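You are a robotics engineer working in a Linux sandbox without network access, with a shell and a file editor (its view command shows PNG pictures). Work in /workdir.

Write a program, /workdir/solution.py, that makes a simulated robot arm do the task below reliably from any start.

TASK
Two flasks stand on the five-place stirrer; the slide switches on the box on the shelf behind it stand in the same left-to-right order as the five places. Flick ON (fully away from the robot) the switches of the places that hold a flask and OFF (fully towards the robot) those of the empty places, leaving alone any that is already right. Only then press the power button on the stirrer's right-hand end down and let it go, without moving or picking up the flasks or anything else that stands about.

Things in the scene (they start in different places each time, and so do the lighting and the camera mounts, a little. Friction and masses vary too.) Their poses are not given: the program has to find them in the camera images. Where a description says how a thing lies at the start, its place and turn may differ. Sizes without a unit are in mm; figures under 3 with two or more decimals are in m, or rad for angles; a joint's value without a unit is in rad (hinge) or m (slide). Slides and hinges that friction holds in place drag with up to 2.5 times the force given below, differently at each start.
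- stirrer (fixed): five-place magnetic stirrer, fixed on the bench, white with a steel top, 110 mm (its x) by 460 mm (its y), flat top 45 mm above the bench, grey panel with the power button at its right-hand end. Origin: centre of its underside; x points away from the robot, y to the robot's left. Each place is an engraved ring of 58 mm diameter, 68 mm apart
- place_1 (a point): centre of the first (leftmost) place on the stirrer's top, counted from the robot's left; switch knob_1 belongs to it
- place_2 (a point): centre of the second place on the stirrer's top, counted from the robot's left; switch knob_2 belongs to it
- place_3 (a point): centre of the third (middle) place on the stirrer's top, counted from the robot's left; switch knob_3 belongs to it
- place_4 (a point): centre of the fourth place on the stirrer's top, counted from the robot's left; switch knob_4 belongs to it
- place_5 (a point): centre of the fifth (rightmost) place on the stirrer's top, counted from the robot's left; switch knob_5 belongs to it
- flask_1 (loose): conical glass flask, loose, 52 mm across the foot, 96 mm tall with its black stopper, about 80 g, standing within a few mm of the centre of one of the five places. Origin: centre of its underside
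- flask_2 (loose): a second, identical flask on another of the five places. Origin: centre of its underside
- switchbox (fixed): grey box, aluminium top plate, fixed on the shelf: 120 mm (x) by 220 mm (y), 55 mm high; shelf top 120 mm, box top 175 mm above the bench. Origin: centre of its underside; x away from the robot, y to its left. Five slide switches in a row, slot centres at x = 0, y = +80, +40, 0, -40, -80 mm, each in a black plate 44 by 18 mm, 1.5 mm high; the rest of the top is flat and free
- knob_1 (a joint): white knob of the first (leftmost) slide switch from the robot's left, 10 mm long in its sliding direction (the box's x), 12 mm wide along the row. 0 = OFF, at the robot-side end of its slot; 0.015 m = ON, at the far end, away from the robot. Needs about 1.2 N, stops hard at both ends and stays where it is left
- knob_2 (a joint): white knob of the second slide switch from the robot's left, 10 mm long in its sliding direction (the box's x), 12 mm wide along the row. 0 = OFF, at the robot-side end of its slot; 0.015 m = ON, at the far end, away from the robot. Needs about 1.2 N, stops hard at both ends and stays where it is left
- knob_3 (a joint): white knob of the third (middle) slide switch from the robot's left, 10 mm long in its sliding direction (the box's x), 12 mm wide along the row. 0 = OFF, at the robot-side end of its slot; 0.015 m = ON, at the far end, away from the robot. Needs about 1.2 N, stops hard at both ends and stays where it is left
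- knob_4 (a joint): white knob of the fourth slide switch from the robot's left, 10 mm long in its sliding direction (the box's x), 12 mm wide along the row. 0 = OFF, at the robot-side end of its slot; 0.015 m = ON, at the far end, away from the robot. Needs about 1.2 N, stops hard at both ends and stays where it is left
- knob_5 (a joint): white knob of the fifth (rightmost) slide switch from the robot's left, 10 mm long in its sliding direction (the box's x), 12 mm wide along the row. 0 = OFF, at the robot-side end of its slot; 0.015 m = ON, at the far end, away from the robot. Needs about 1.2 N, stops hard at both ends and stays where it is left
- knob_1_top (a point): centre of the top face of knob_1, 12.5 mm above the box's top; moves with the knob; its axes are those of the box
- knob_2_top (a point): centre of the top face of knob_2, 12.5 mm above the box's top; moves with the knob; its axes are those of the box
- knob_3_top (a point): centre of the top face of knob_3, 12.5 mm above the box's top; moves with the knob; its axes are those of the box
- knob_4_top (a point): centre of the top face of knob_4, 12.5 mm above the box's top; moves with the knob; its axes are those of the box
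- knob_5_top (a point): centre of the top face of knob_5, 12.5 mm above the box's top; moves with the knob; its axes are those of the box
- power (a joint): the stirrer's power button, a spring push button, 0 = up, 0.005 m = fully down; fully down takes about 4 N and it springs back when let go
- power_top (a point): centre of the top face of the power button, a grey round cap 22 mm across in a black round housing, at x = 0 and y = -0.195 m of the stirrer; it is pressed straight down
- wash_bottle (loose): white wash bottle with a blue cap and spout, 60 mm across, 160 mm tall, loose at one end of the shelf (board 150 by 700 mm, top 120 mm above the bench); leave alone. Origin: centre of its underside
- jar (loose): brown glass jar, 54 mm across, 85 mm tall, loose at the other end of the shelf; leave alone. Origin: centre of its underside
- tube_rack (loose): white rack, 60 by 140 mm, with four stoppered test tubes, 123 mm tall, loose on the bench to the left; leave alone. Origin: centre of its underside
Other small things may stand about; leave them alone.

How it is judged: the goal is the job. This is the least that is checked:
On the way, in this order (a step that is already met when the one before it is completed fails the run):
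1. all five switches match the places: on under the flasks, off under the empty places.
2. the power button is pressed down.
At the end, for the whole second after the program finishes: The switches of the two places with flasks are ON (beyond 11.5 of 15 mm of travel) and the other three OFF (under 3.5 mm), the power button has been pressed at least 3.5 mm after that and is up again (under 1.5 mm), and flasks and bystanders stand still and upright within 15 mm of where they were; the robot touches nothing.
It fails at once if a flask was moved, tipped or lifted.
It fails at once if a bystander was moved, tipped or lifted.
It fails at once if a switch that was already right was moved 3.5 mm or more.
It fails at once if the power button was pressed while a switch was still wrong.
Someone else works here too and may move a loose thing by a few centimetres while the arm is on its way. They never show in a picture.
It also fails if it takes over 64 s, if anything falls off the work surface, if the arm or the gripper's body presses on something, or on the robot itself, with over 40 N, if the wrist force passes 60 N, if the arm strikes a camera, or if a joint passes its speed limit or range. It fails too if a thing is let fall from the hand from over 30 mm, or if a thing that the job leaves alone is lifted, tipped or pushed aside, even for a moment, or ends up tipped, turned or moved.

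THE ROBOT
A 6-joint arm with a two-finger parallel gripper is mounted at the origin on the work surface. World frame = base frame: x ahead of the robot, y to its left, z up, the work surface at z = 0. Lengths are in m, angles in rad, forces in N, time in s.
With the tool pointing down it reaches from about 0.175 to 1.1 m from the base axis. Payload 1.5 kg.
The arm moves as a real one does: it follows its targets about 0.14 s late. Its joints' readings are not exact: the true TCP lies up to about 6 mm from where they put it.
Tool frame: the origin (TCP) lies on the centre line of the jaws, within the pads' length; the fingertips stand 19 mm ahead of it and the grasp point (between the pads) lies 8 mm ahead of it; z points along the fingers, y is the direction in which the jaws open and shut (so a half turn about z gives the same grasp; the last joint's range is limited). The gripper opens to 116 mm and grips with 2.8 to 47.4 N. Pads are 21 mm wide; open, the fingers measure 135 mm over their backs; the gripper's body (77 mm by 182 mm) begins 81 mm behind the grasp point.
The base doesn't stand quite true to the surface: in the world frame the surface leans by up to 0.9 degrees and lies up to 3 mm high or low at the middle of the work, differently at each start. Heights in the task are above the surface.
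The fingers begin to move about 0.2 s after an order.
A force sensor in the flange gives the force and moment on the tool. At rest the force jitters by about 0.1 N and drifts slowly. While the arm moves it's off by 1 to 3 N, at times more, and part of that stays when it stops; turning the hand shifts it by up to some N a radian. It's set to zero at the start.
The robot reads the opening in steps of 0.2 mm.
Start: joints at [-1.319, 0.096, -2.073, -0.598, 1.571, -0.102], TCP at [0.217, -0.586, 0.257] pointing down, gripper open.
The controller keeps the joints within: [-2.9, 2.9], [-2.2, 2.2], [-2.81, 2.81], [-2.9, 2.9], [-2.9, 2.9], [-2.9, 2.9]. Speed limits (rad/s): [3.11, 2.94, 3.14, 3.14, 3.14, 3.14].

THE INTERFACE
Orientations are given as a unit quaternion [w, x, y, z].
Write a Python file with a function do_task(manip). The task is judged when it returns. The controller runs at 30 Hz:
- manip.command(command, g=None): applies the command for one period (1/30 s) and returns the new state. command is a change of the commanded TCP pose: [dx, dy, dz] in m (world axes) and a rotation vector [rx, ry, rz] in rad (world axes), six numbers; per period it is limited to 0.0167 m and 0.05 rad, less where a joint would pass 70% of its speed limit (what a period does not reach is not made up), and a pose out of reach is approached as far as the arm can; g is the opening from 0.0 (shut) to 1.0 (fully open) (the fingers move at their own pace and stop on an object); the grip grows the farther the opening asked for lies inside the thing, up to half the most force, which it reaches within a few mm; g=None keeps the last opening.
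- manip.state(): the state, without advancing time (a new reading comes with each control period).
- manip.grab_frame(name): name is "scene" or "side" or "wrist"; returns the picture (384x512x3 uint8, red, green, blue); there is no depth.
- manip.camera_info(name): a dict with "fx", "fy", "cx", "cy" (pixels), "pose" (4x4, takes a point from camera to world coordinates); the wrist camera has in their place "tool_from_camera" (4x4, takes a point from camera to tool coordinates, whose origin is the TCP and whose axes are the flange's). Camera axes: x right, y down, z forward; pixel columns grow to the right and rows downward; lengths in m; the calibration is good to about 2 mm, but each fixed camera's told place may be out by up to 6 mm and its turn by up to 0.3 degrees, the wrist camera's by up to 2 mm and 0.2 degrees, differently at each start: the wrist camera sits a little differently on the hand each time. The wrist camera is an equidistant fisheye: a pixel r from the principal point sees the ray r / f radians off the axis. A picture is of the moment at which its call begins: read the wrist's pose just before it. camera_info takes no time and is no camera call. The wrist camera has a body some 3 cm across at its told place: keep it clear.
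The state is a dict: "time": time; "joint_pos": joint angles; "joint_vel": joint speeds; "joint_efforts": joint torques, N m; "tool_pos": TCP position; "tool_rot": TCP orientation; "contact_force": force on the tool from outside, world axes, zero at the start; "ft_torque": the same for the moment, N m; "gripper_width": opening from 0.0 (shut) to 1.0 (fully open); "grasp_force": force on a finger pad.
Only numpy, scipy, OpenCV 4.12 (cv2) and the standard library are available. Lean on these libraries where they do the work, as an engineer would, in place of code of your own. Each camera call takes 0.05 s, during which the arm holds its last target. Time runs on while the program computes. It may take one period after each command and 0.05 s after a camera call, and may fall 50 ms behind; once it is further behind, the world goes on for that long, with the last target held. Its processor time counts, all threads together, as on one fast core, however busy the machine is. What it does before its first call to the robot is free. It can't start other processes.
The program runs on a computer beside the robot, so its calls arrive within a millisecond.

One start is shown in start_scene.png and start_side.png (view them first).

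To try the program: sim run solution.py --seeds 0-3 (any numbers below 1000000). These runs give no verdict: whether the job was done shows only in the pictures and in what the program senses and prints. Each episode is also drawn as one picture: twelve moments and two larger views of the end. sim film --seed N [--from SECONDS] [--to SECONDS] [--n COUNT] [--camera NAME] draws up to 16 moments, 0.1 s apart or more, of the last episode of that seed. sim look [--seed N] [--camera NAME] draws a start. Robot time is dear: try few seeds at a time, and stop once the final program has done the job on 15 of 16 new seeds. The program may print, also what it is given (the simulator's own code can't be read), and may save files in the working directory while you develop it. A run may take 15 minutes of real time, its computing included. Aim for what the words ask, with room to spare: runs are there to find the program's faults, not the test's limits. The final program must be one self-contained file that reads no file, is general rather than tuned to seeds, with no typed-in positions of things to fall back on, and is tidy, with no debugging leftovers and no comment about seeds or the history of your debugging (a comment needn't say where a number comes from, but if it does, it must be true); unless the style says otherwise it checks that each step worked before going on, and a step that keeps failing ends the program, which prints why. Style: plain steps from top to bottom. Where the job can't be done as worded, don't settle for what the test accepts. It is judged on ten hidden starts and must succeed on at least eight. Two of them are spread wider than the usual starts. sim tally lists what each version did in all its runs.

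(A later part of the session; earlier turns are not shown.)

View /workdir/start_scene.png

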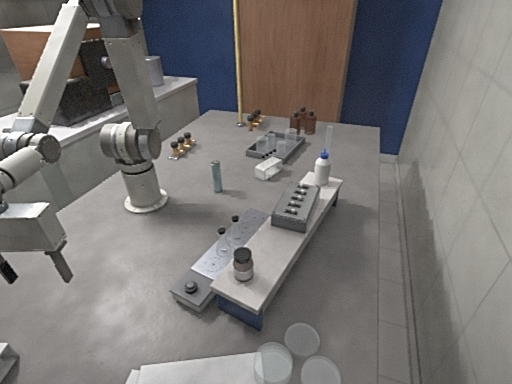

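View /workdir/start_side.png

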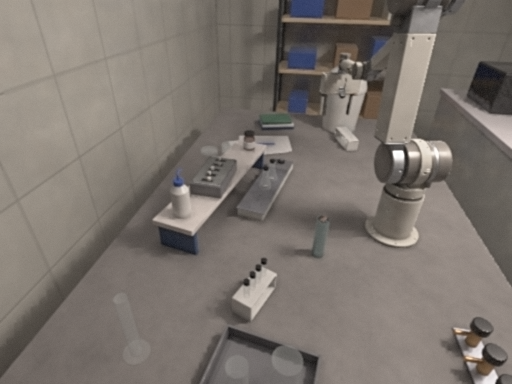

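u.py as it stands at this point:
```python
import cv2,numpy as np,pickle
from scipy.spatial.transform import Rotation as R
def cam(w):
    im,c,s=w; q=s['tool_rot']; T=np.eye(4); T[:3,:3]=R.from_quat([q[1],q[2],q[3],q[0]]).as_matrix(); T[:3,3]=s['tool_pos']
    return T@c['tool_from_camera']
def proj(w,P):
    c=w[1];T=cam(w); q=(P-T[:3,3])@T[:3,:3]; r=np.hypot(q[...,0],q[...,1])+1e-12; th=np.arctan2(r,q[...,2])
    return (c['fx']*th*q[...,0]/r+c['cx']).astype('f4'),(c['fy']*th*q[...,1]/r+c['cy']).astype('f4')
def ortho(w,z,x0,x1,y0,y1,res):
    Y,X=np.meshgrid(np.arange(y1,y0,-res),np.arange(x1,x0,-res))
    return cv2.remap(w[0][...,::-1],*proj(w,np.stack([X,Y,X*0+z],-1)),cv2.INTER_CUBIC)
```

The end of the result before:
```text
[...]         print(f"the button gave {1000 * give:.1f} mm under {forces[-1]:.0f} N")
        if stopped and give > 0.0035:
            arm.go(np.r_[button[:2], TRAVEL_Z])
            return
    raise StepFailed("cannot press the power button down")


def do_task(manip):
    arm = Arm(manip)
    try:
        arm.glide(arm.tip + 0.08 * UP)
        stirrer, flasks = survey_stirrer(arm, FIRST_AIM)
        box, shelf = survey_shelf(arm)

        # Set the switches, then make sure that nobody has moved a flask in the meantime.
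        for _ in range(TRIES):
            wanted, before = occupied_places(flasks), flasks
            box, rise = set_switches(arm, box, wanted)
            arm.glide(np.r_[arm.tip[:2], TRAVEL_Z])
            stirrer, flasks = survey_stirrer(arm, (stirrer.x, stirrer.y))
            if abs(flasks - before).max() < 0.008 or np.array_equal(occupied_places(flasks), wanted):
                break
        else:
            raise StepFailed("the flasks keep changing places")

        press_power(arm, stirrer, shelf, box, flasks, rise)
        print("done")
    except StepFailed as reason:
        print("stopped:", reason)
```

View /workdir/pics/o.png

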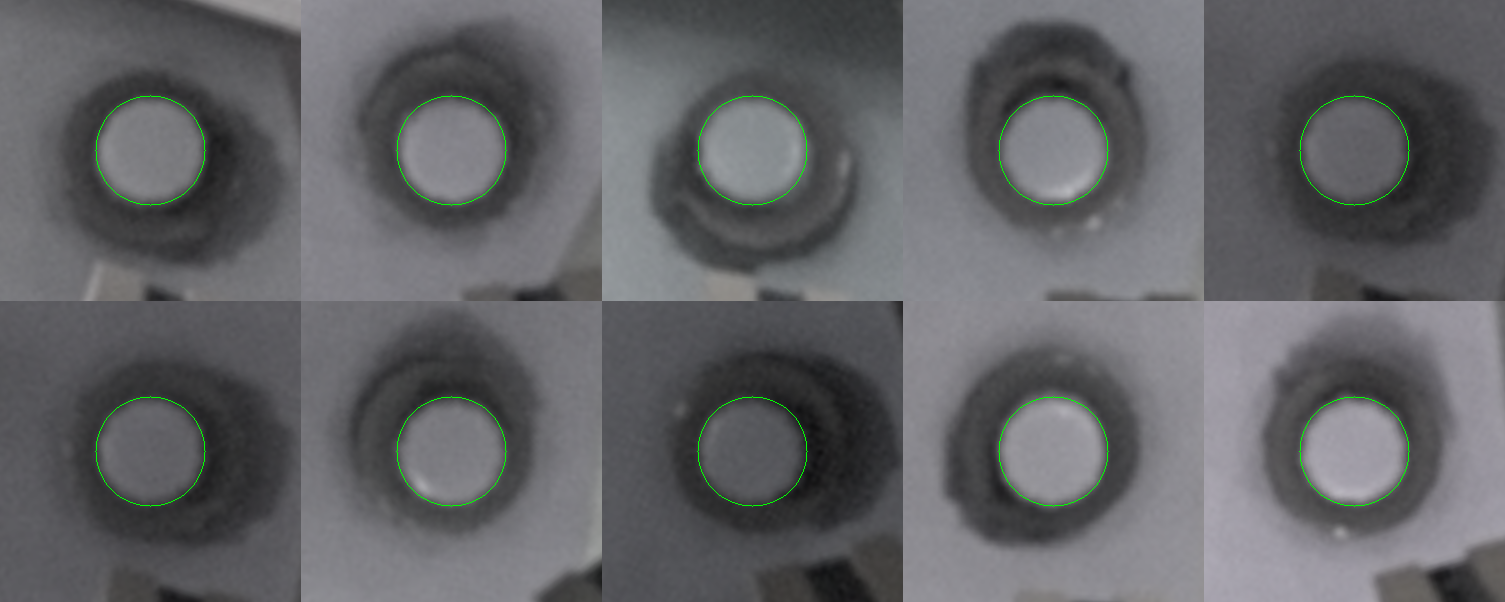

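```bash
cd /workdir; sim run solution.py --seeds 100-103 | tee r1.txt
```

```text
seed 100: ran (41.11 s, 0.61 s of it while the program computed)
  peaks (forces smoothed over 0.04 s; joint_speed as a share of its limit): {'wrist_N': 19.66, 'joint_speed': 0.46}
  printed:
    flask on place 1: 15 mm from its centre, 53 mm from the next
    flask on place 5: 13 mm from its centre, 56 mm from the next
    knobs, mm from OFF: [-0.3 14.2 13.8  0.5 14. ] wrong: [1 2 3]
    knobs, mm from OFF: [14.8 -0.3 -0.3  0.7 14. ] wrong: []
    the button gave 5.2 mm under 12 N
    done
seed 101: ran (41.98 s, 0.62 s of it while the program computed)
  peaks (forces smoothed over 0.04 s; joint_speed as a share of its limit): {'wrist_N': 18.31, 'joint_speed': 0.44}
  printed:
    flask on place 3: 23 mm from its centre, 46 mm from the next
    flask on place 4: 2 mm from its centre, 67 mm from the next
    knobs, mm from OFF: [ 1.  15.  14.5  0.  14. ] wrong: [2 4 5]
    knobs, mm from OFF: [ 1.2  0.2 14.8 14.8 -0.8] wrong: []
    the button gave 5.5 mm under 12 N
    done
seed 102: ran (41.33 s, 0.56 s of it while the program computed)
  peaks (forces smoothed over 0.04 s; joint_speed as a share of its limit): {'wrist_N': 17.67, 'joint_speed': 0.44}
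  printed:
    flask on place 2: 29 mm from its centre, 40 mm from the next
    flask on place 4: 28 mm from its centre, 45 mm from the next
    knobs, mm from OFF: [ 1.2 15.2 14.8  0.5 14.8] wrong: [3 4 5]
    knobs, mm from OFF: [ 1.5 15.5  0.5 15.8  0.5] wrong: []
    the button gave 5.3 mm under 11 N
    done
seed 103: ran (41.0 s, 0.63 s of it while the program computed)
  peaks (forces smoothed over 0.04 s; joint_speed as a share of its limit): {'wrist_N': 17.9, 'joint_speed': 0.45}
  printed:
    flask on place 2: 9 mm from its centre, 66 mm from the next
    flask on place 4: 28 mm from its centre, 40 mm from the next
    knobs, mm from OFF: [ 0.  13.8 14.   0.5 14. ] wrong: [3 4 5]
    knobs, mm from OFF: [-0.3 14.  -0.3 15.   0. ] wrong: []
    the button gave 5.1 mm under 12 N
    done
seed 100 drawn, picture: /workdir/pics/film_20_100.png
seed 101 drawn, picture: /workdir/pics/film_20_101.png
seed 102 drawn, picture: /workdir/pics/film_20_102.png
seed 103 drawn, picture: /workdir/pics/film_20_103.png
4 run
```

```bash
cd /workdir; python3 -c "
import cv2,numpy as np
cv2.imwrite('pics/o.png',np.vstack([cv2.imread(f'pics/film_20_{s}.png')[675:] for s in range(100,104)]))"
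```

View /workdir/pics/o.png

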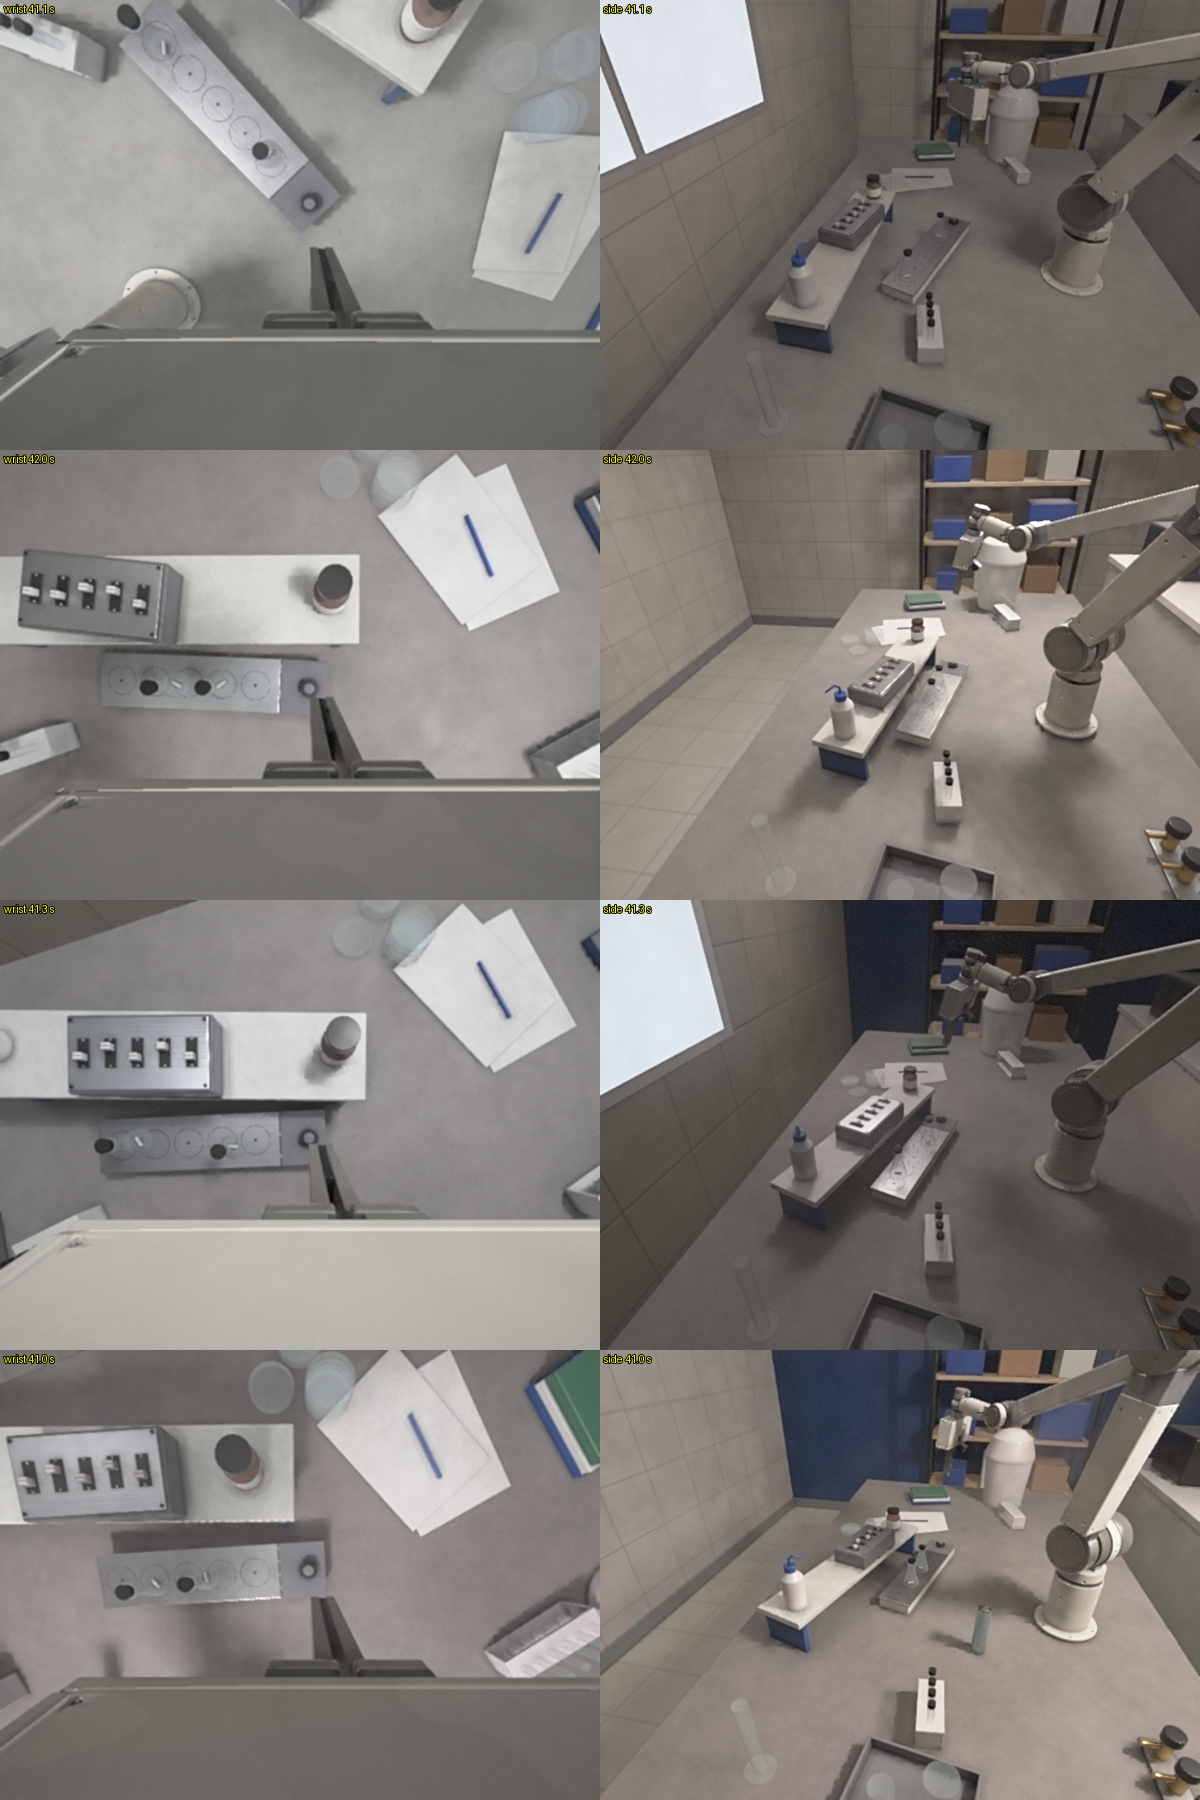

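```bash
cd /workdir; sim run solution.py --seeds 104-109 | tee r2.txt | grep -v printed
```

```text
seed 104: ran (42.44 s, 0.57 s of it while the program computed)
  peaks (forces smoothed over 0.04 s; joint_speed as a share of its limit): {'wrist_N': 14.38, 'joint_speed': 0.44}
    flask on place 1: 31 mm from its centre, 42 mm from the next
    flask on place 3: 16 mm from its centre, 56 mm from the next
    knobs, mm from OFF: [ 1.  14.5 14.2  0.2 14. ] wrong: [1 2 5]
    knobs, mm from OFF: [15.   0.  14.2  0.5 -0.3] wrong: []
    the button gave 5.4 mm under 9 N
    done
seed 105: ran (55.21 s, 0.84 s of it while the program computed)
  peaks (forces smoothed over 0.04 s; joint_speed as a share of its limit): {'wrist_N': 18.6, 'joint_speed': 0.45}
    flask on place 1: 4 mm from its centre, 71 mm from the next
    flask on place 2: 34 mm from its centre, 34 mm from the next
    knobs, mm from OFF: [ 1.2 15.  14.8  1.  14.8] wrong: [1 3 5]
    knobs, mm from OFF: [15.2 15.   0.5  1.2  0.7] wrong: []
    flask on place 2: 3 mm from its centre, 65 mm from the next
    flask on place 4: 34 mm from its centre, 36 mm from the next
    flask on place 2: 3 mm from its centre, 65 mm from the next
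    flask on place 4: 34 mm from its centre, 36 mm from the next
    knobs, mm from OFF: [15.2 15.   0.5  1.5  0.7] wrong: [1 4]
    knobs, mm from OFF: [ 0.5 15.2  0.5 15.5  0.7] wrong: []
    stopped: there is no room for the hand at the power button
seed 106: ran (33.46 s, 0.56 s of it while the program computed)
  peaks (forces smoothed over 0.04 s; joint_speed as a share of its limit): {'wrist_N': 16.22, 'joint_speed': 0.45}
    flask on place 2: 33 mm from its centre, 35 mm from the next
    flask on place 5: 31 mm from its centre, 99 mm from the next
    knobs, mm from OFF: [ 0.5 14.  14.   0.7 14.8] wrong: [3]
    knobs, mm from OFF: [ 0.7 14.  -0.3  0.7 14.8] wrong: []
    the button gave 5.7 mm under 10 N
    done
seed 107: ran (33.06 s, 0.59 s of it while the program computed)
  peaks (forces smoothed over 0.04 s; joint_speed as a share of its limit): {'wrist_N': 17.38, 'joint_speed': 0.55}
    flask on place 2: 33 mm from its centre, 39 mm from the next
    flask on place 5: 26 mm from its centre, 42 mm from the next
    knobs, mm from OFF: [ 0.5 14.  14.   0.2 14.5] wrong: [3]
    knobs, mm from OFF: [ 0.7 14.2  0.2  0.5 14.5] wrong: []
    the button gave 5.5 mm under 11 N
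    done
seed 108: ran (33.2 s, 0.57 s of it while the program computed)
  peaks (forces smoothed over 0.04 s; joint_speed as a share of its limit): {'wrist_N': 19.17, 'joint_speed': 0.47}
    flask on place 2: 12 mm from its centre, 60 mm from the next
    flask on place 5: 11 mm from its centre, 64 mm from the next
    knobs, mm from OFF: [ 1.2 14.8 14.5  0.7 14.5] wrong: [3]
    knobs, mm from OFF: [ 1.  14.8  0.5  0.7 14.8] wrong: []
    the button gave 5.3 mm under 12 N
    done
seed 109: ran (41.05 s, 0.48 s of it while the program computed)
  peaks (forces smoothed over 0.04 s; joint_speed as a share of its limit): {'wrist_N': 13.73, 'joint_speed': 0.55}
    flask on place 1: 4 mm from its centre, 71 mm from the next
    flask on place 5: 6 mm from its centre, 62 mm from the next
    knobs, mm from OFF: [ 0.5 14.8 14.  -0.3 14. ] wrong: [1 2 3]
    knobs, mm from OFF: [14.8  0.  -0.3  0.  14. ] wrong: []
    the button gave 5.2 mm under 9 N
    done
seed 104 drawn, picture: /workdir/pics/film_26_104.png
seed 105 drawn, picture: /workdir/pics/film_26_105.png
seed 106 drawn, picture: /workdir/pics/film_26_106.png
seed 107 drawn, picture: /workdir/pics/film_26_107.png
seed 108 drawn, picture: /workdir/pics/film_26_108.png
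seed 109 drawn, picture: /workdir/pics/film_26_109.png
6 run
```

```bash
cd /workdir; sim film --seed 105 --from 2.7 --to 9 --n 9 --camera wrist
```

View /workdir/pics/film_26_105.png

View /workdir/pics/part_5_105.png

```text
picture: /workdir/pics/part_5_105.png
```

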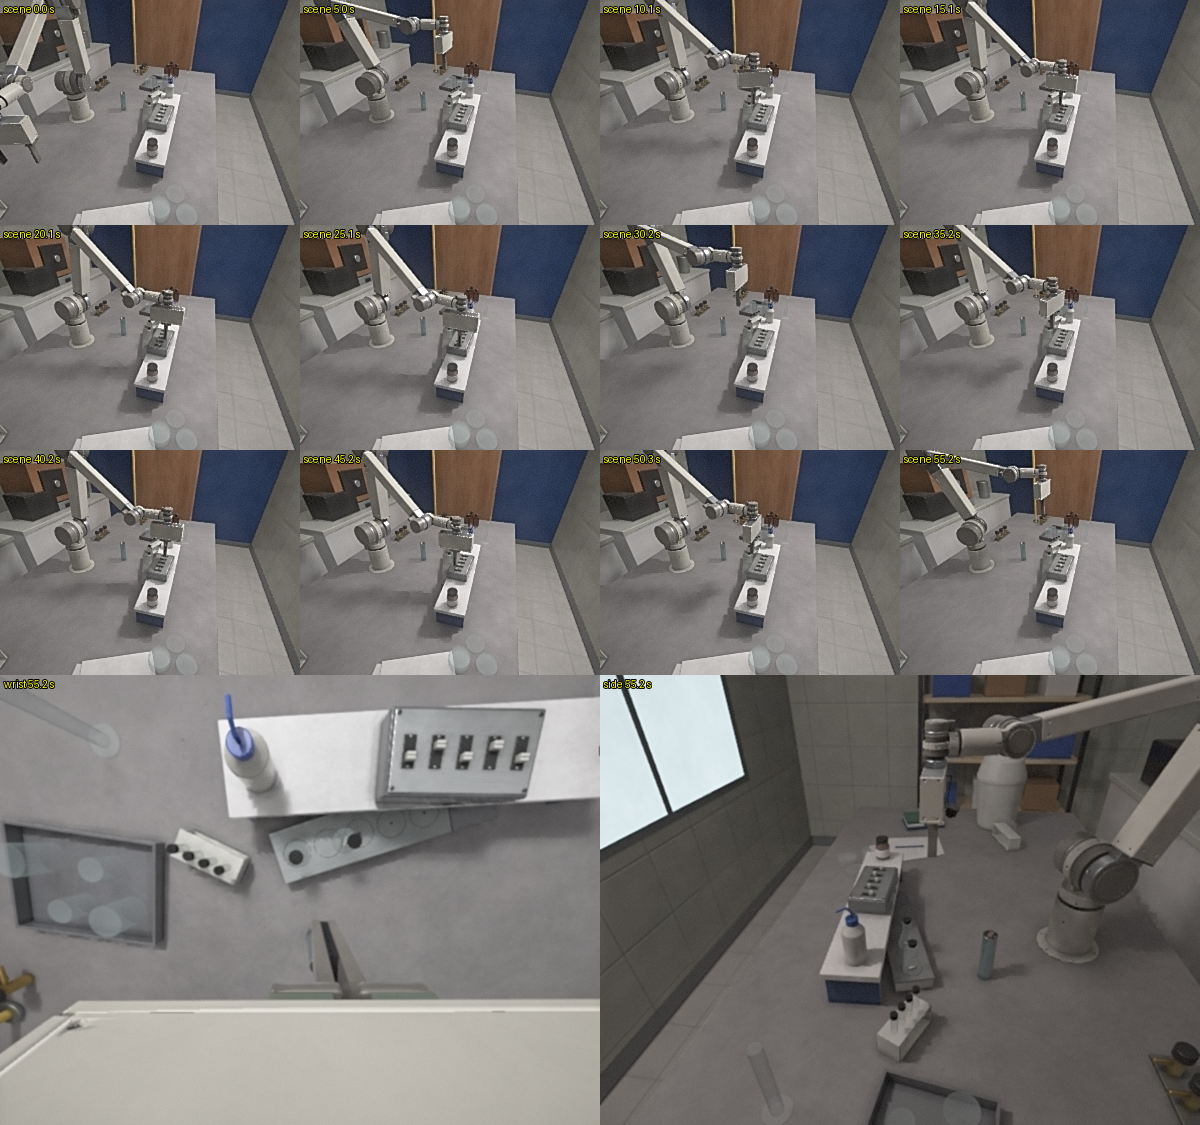

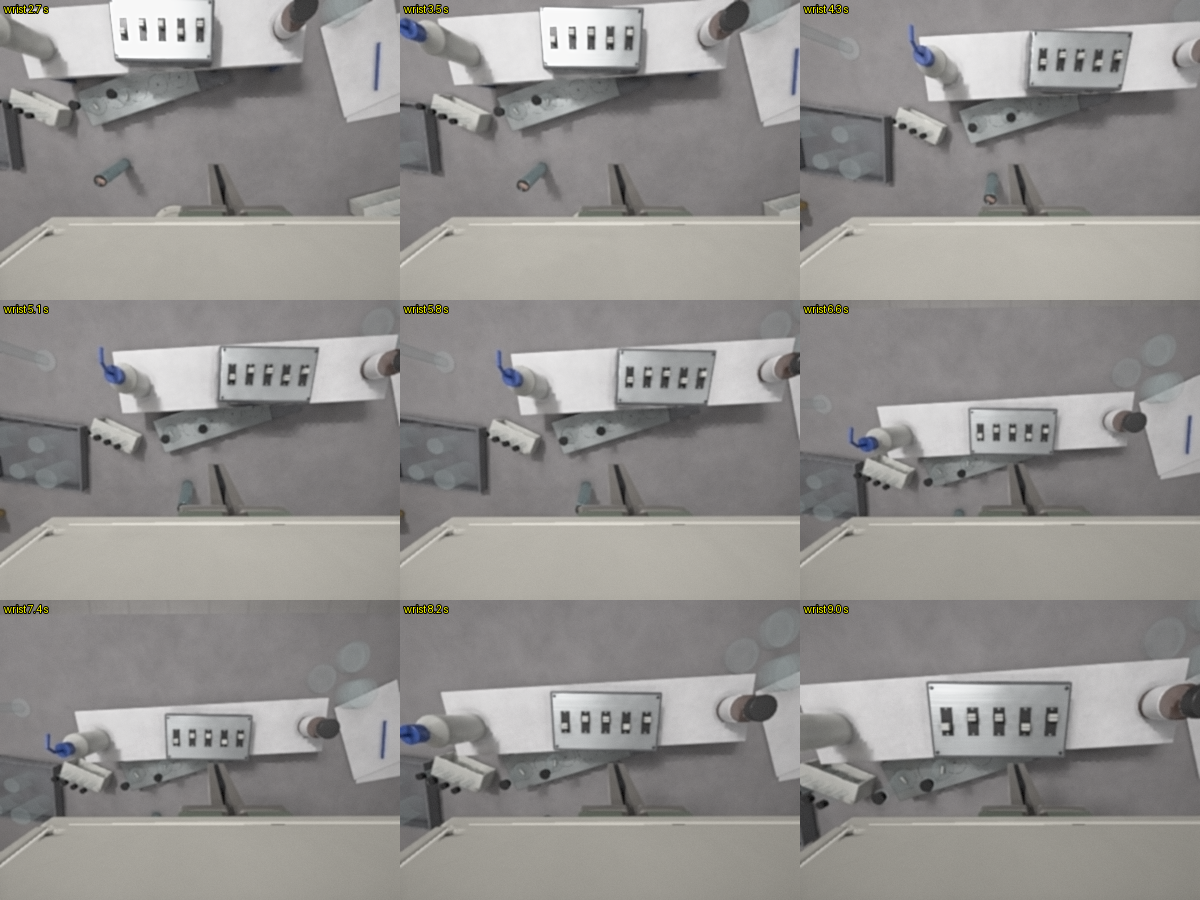

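```bash
cd /workdir; (cat solution.py; cat <<'E'

def do_task(manip):
    arm=Arm(manip); arm.glide(arm.tip+0.08*UP)
    st,fl=survey_stirrer(arm,FIRST_AIM); print(st,fl)
    box,shelf=survey_shelf(arm); print(box,shelf,'edge',-shelf.from_world(st.to_world(0,BUTTON_Y,0))[0]-.075)
    print(survey_stirrer(arm,(st.x,st.y)))
    arm.look((0.40,st.y-0.15,0.22),Rotation.from_euler('y',-0.35)*pointing_down(0))
E
cat wrap.py) > dev.py; sim run dev.py --seeds 105; python3 -c "
from u import *
w=pickle.load(open('d2/10.pkl','rb')); im=[a[0] for a in w]; print(len(im)); im+=[im[0]*0]*9
cv2.imwrite('pics/o.png',np.vstack([np.hstack(im[i:i+3]) for i in (0,3,6)])[...,::-1])"
```

View /workdir/pics/o.png

```text
seed 105: ran (14.22 s, 1.12 s of it while the program computed)
  peaks (forces smoothed over 0.04 s; joint_speed as a share of its limit): {'wrist_N': 1.29, 'joint_speed': 0.3}
  printed:
    Frame(x=np.float64(0.5313944590530215), y=np.float64(0.04298594317786916), yaw=np.float64(0.30800000000000105)) [[-0.002  0.189]
     [-0.005  0.084]]
    Frame(x=np.float64(0.6252669849046073), y=np.float64(-0.025081260401887844), yaw=np.float64(-0.011327407625561555)) Frame(x=np.float64(0.6332565126533148), y=np.float64(-0.024672058309234954), yaw=np.float64(0.051172592374438886)) edge -0.026264605344735244
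    (Frame(x=np.float64(0.5320022991124338), y=np.float64(0.04272406962468833), yaw=np.float64(0.30800000000000105)), array([[-0.002,  0.189],
           [-0.006,  0.085]]))
    rec 10
seed 105 drawn, picture: /workdir/pics/film_27_105.png
1 run
8
```

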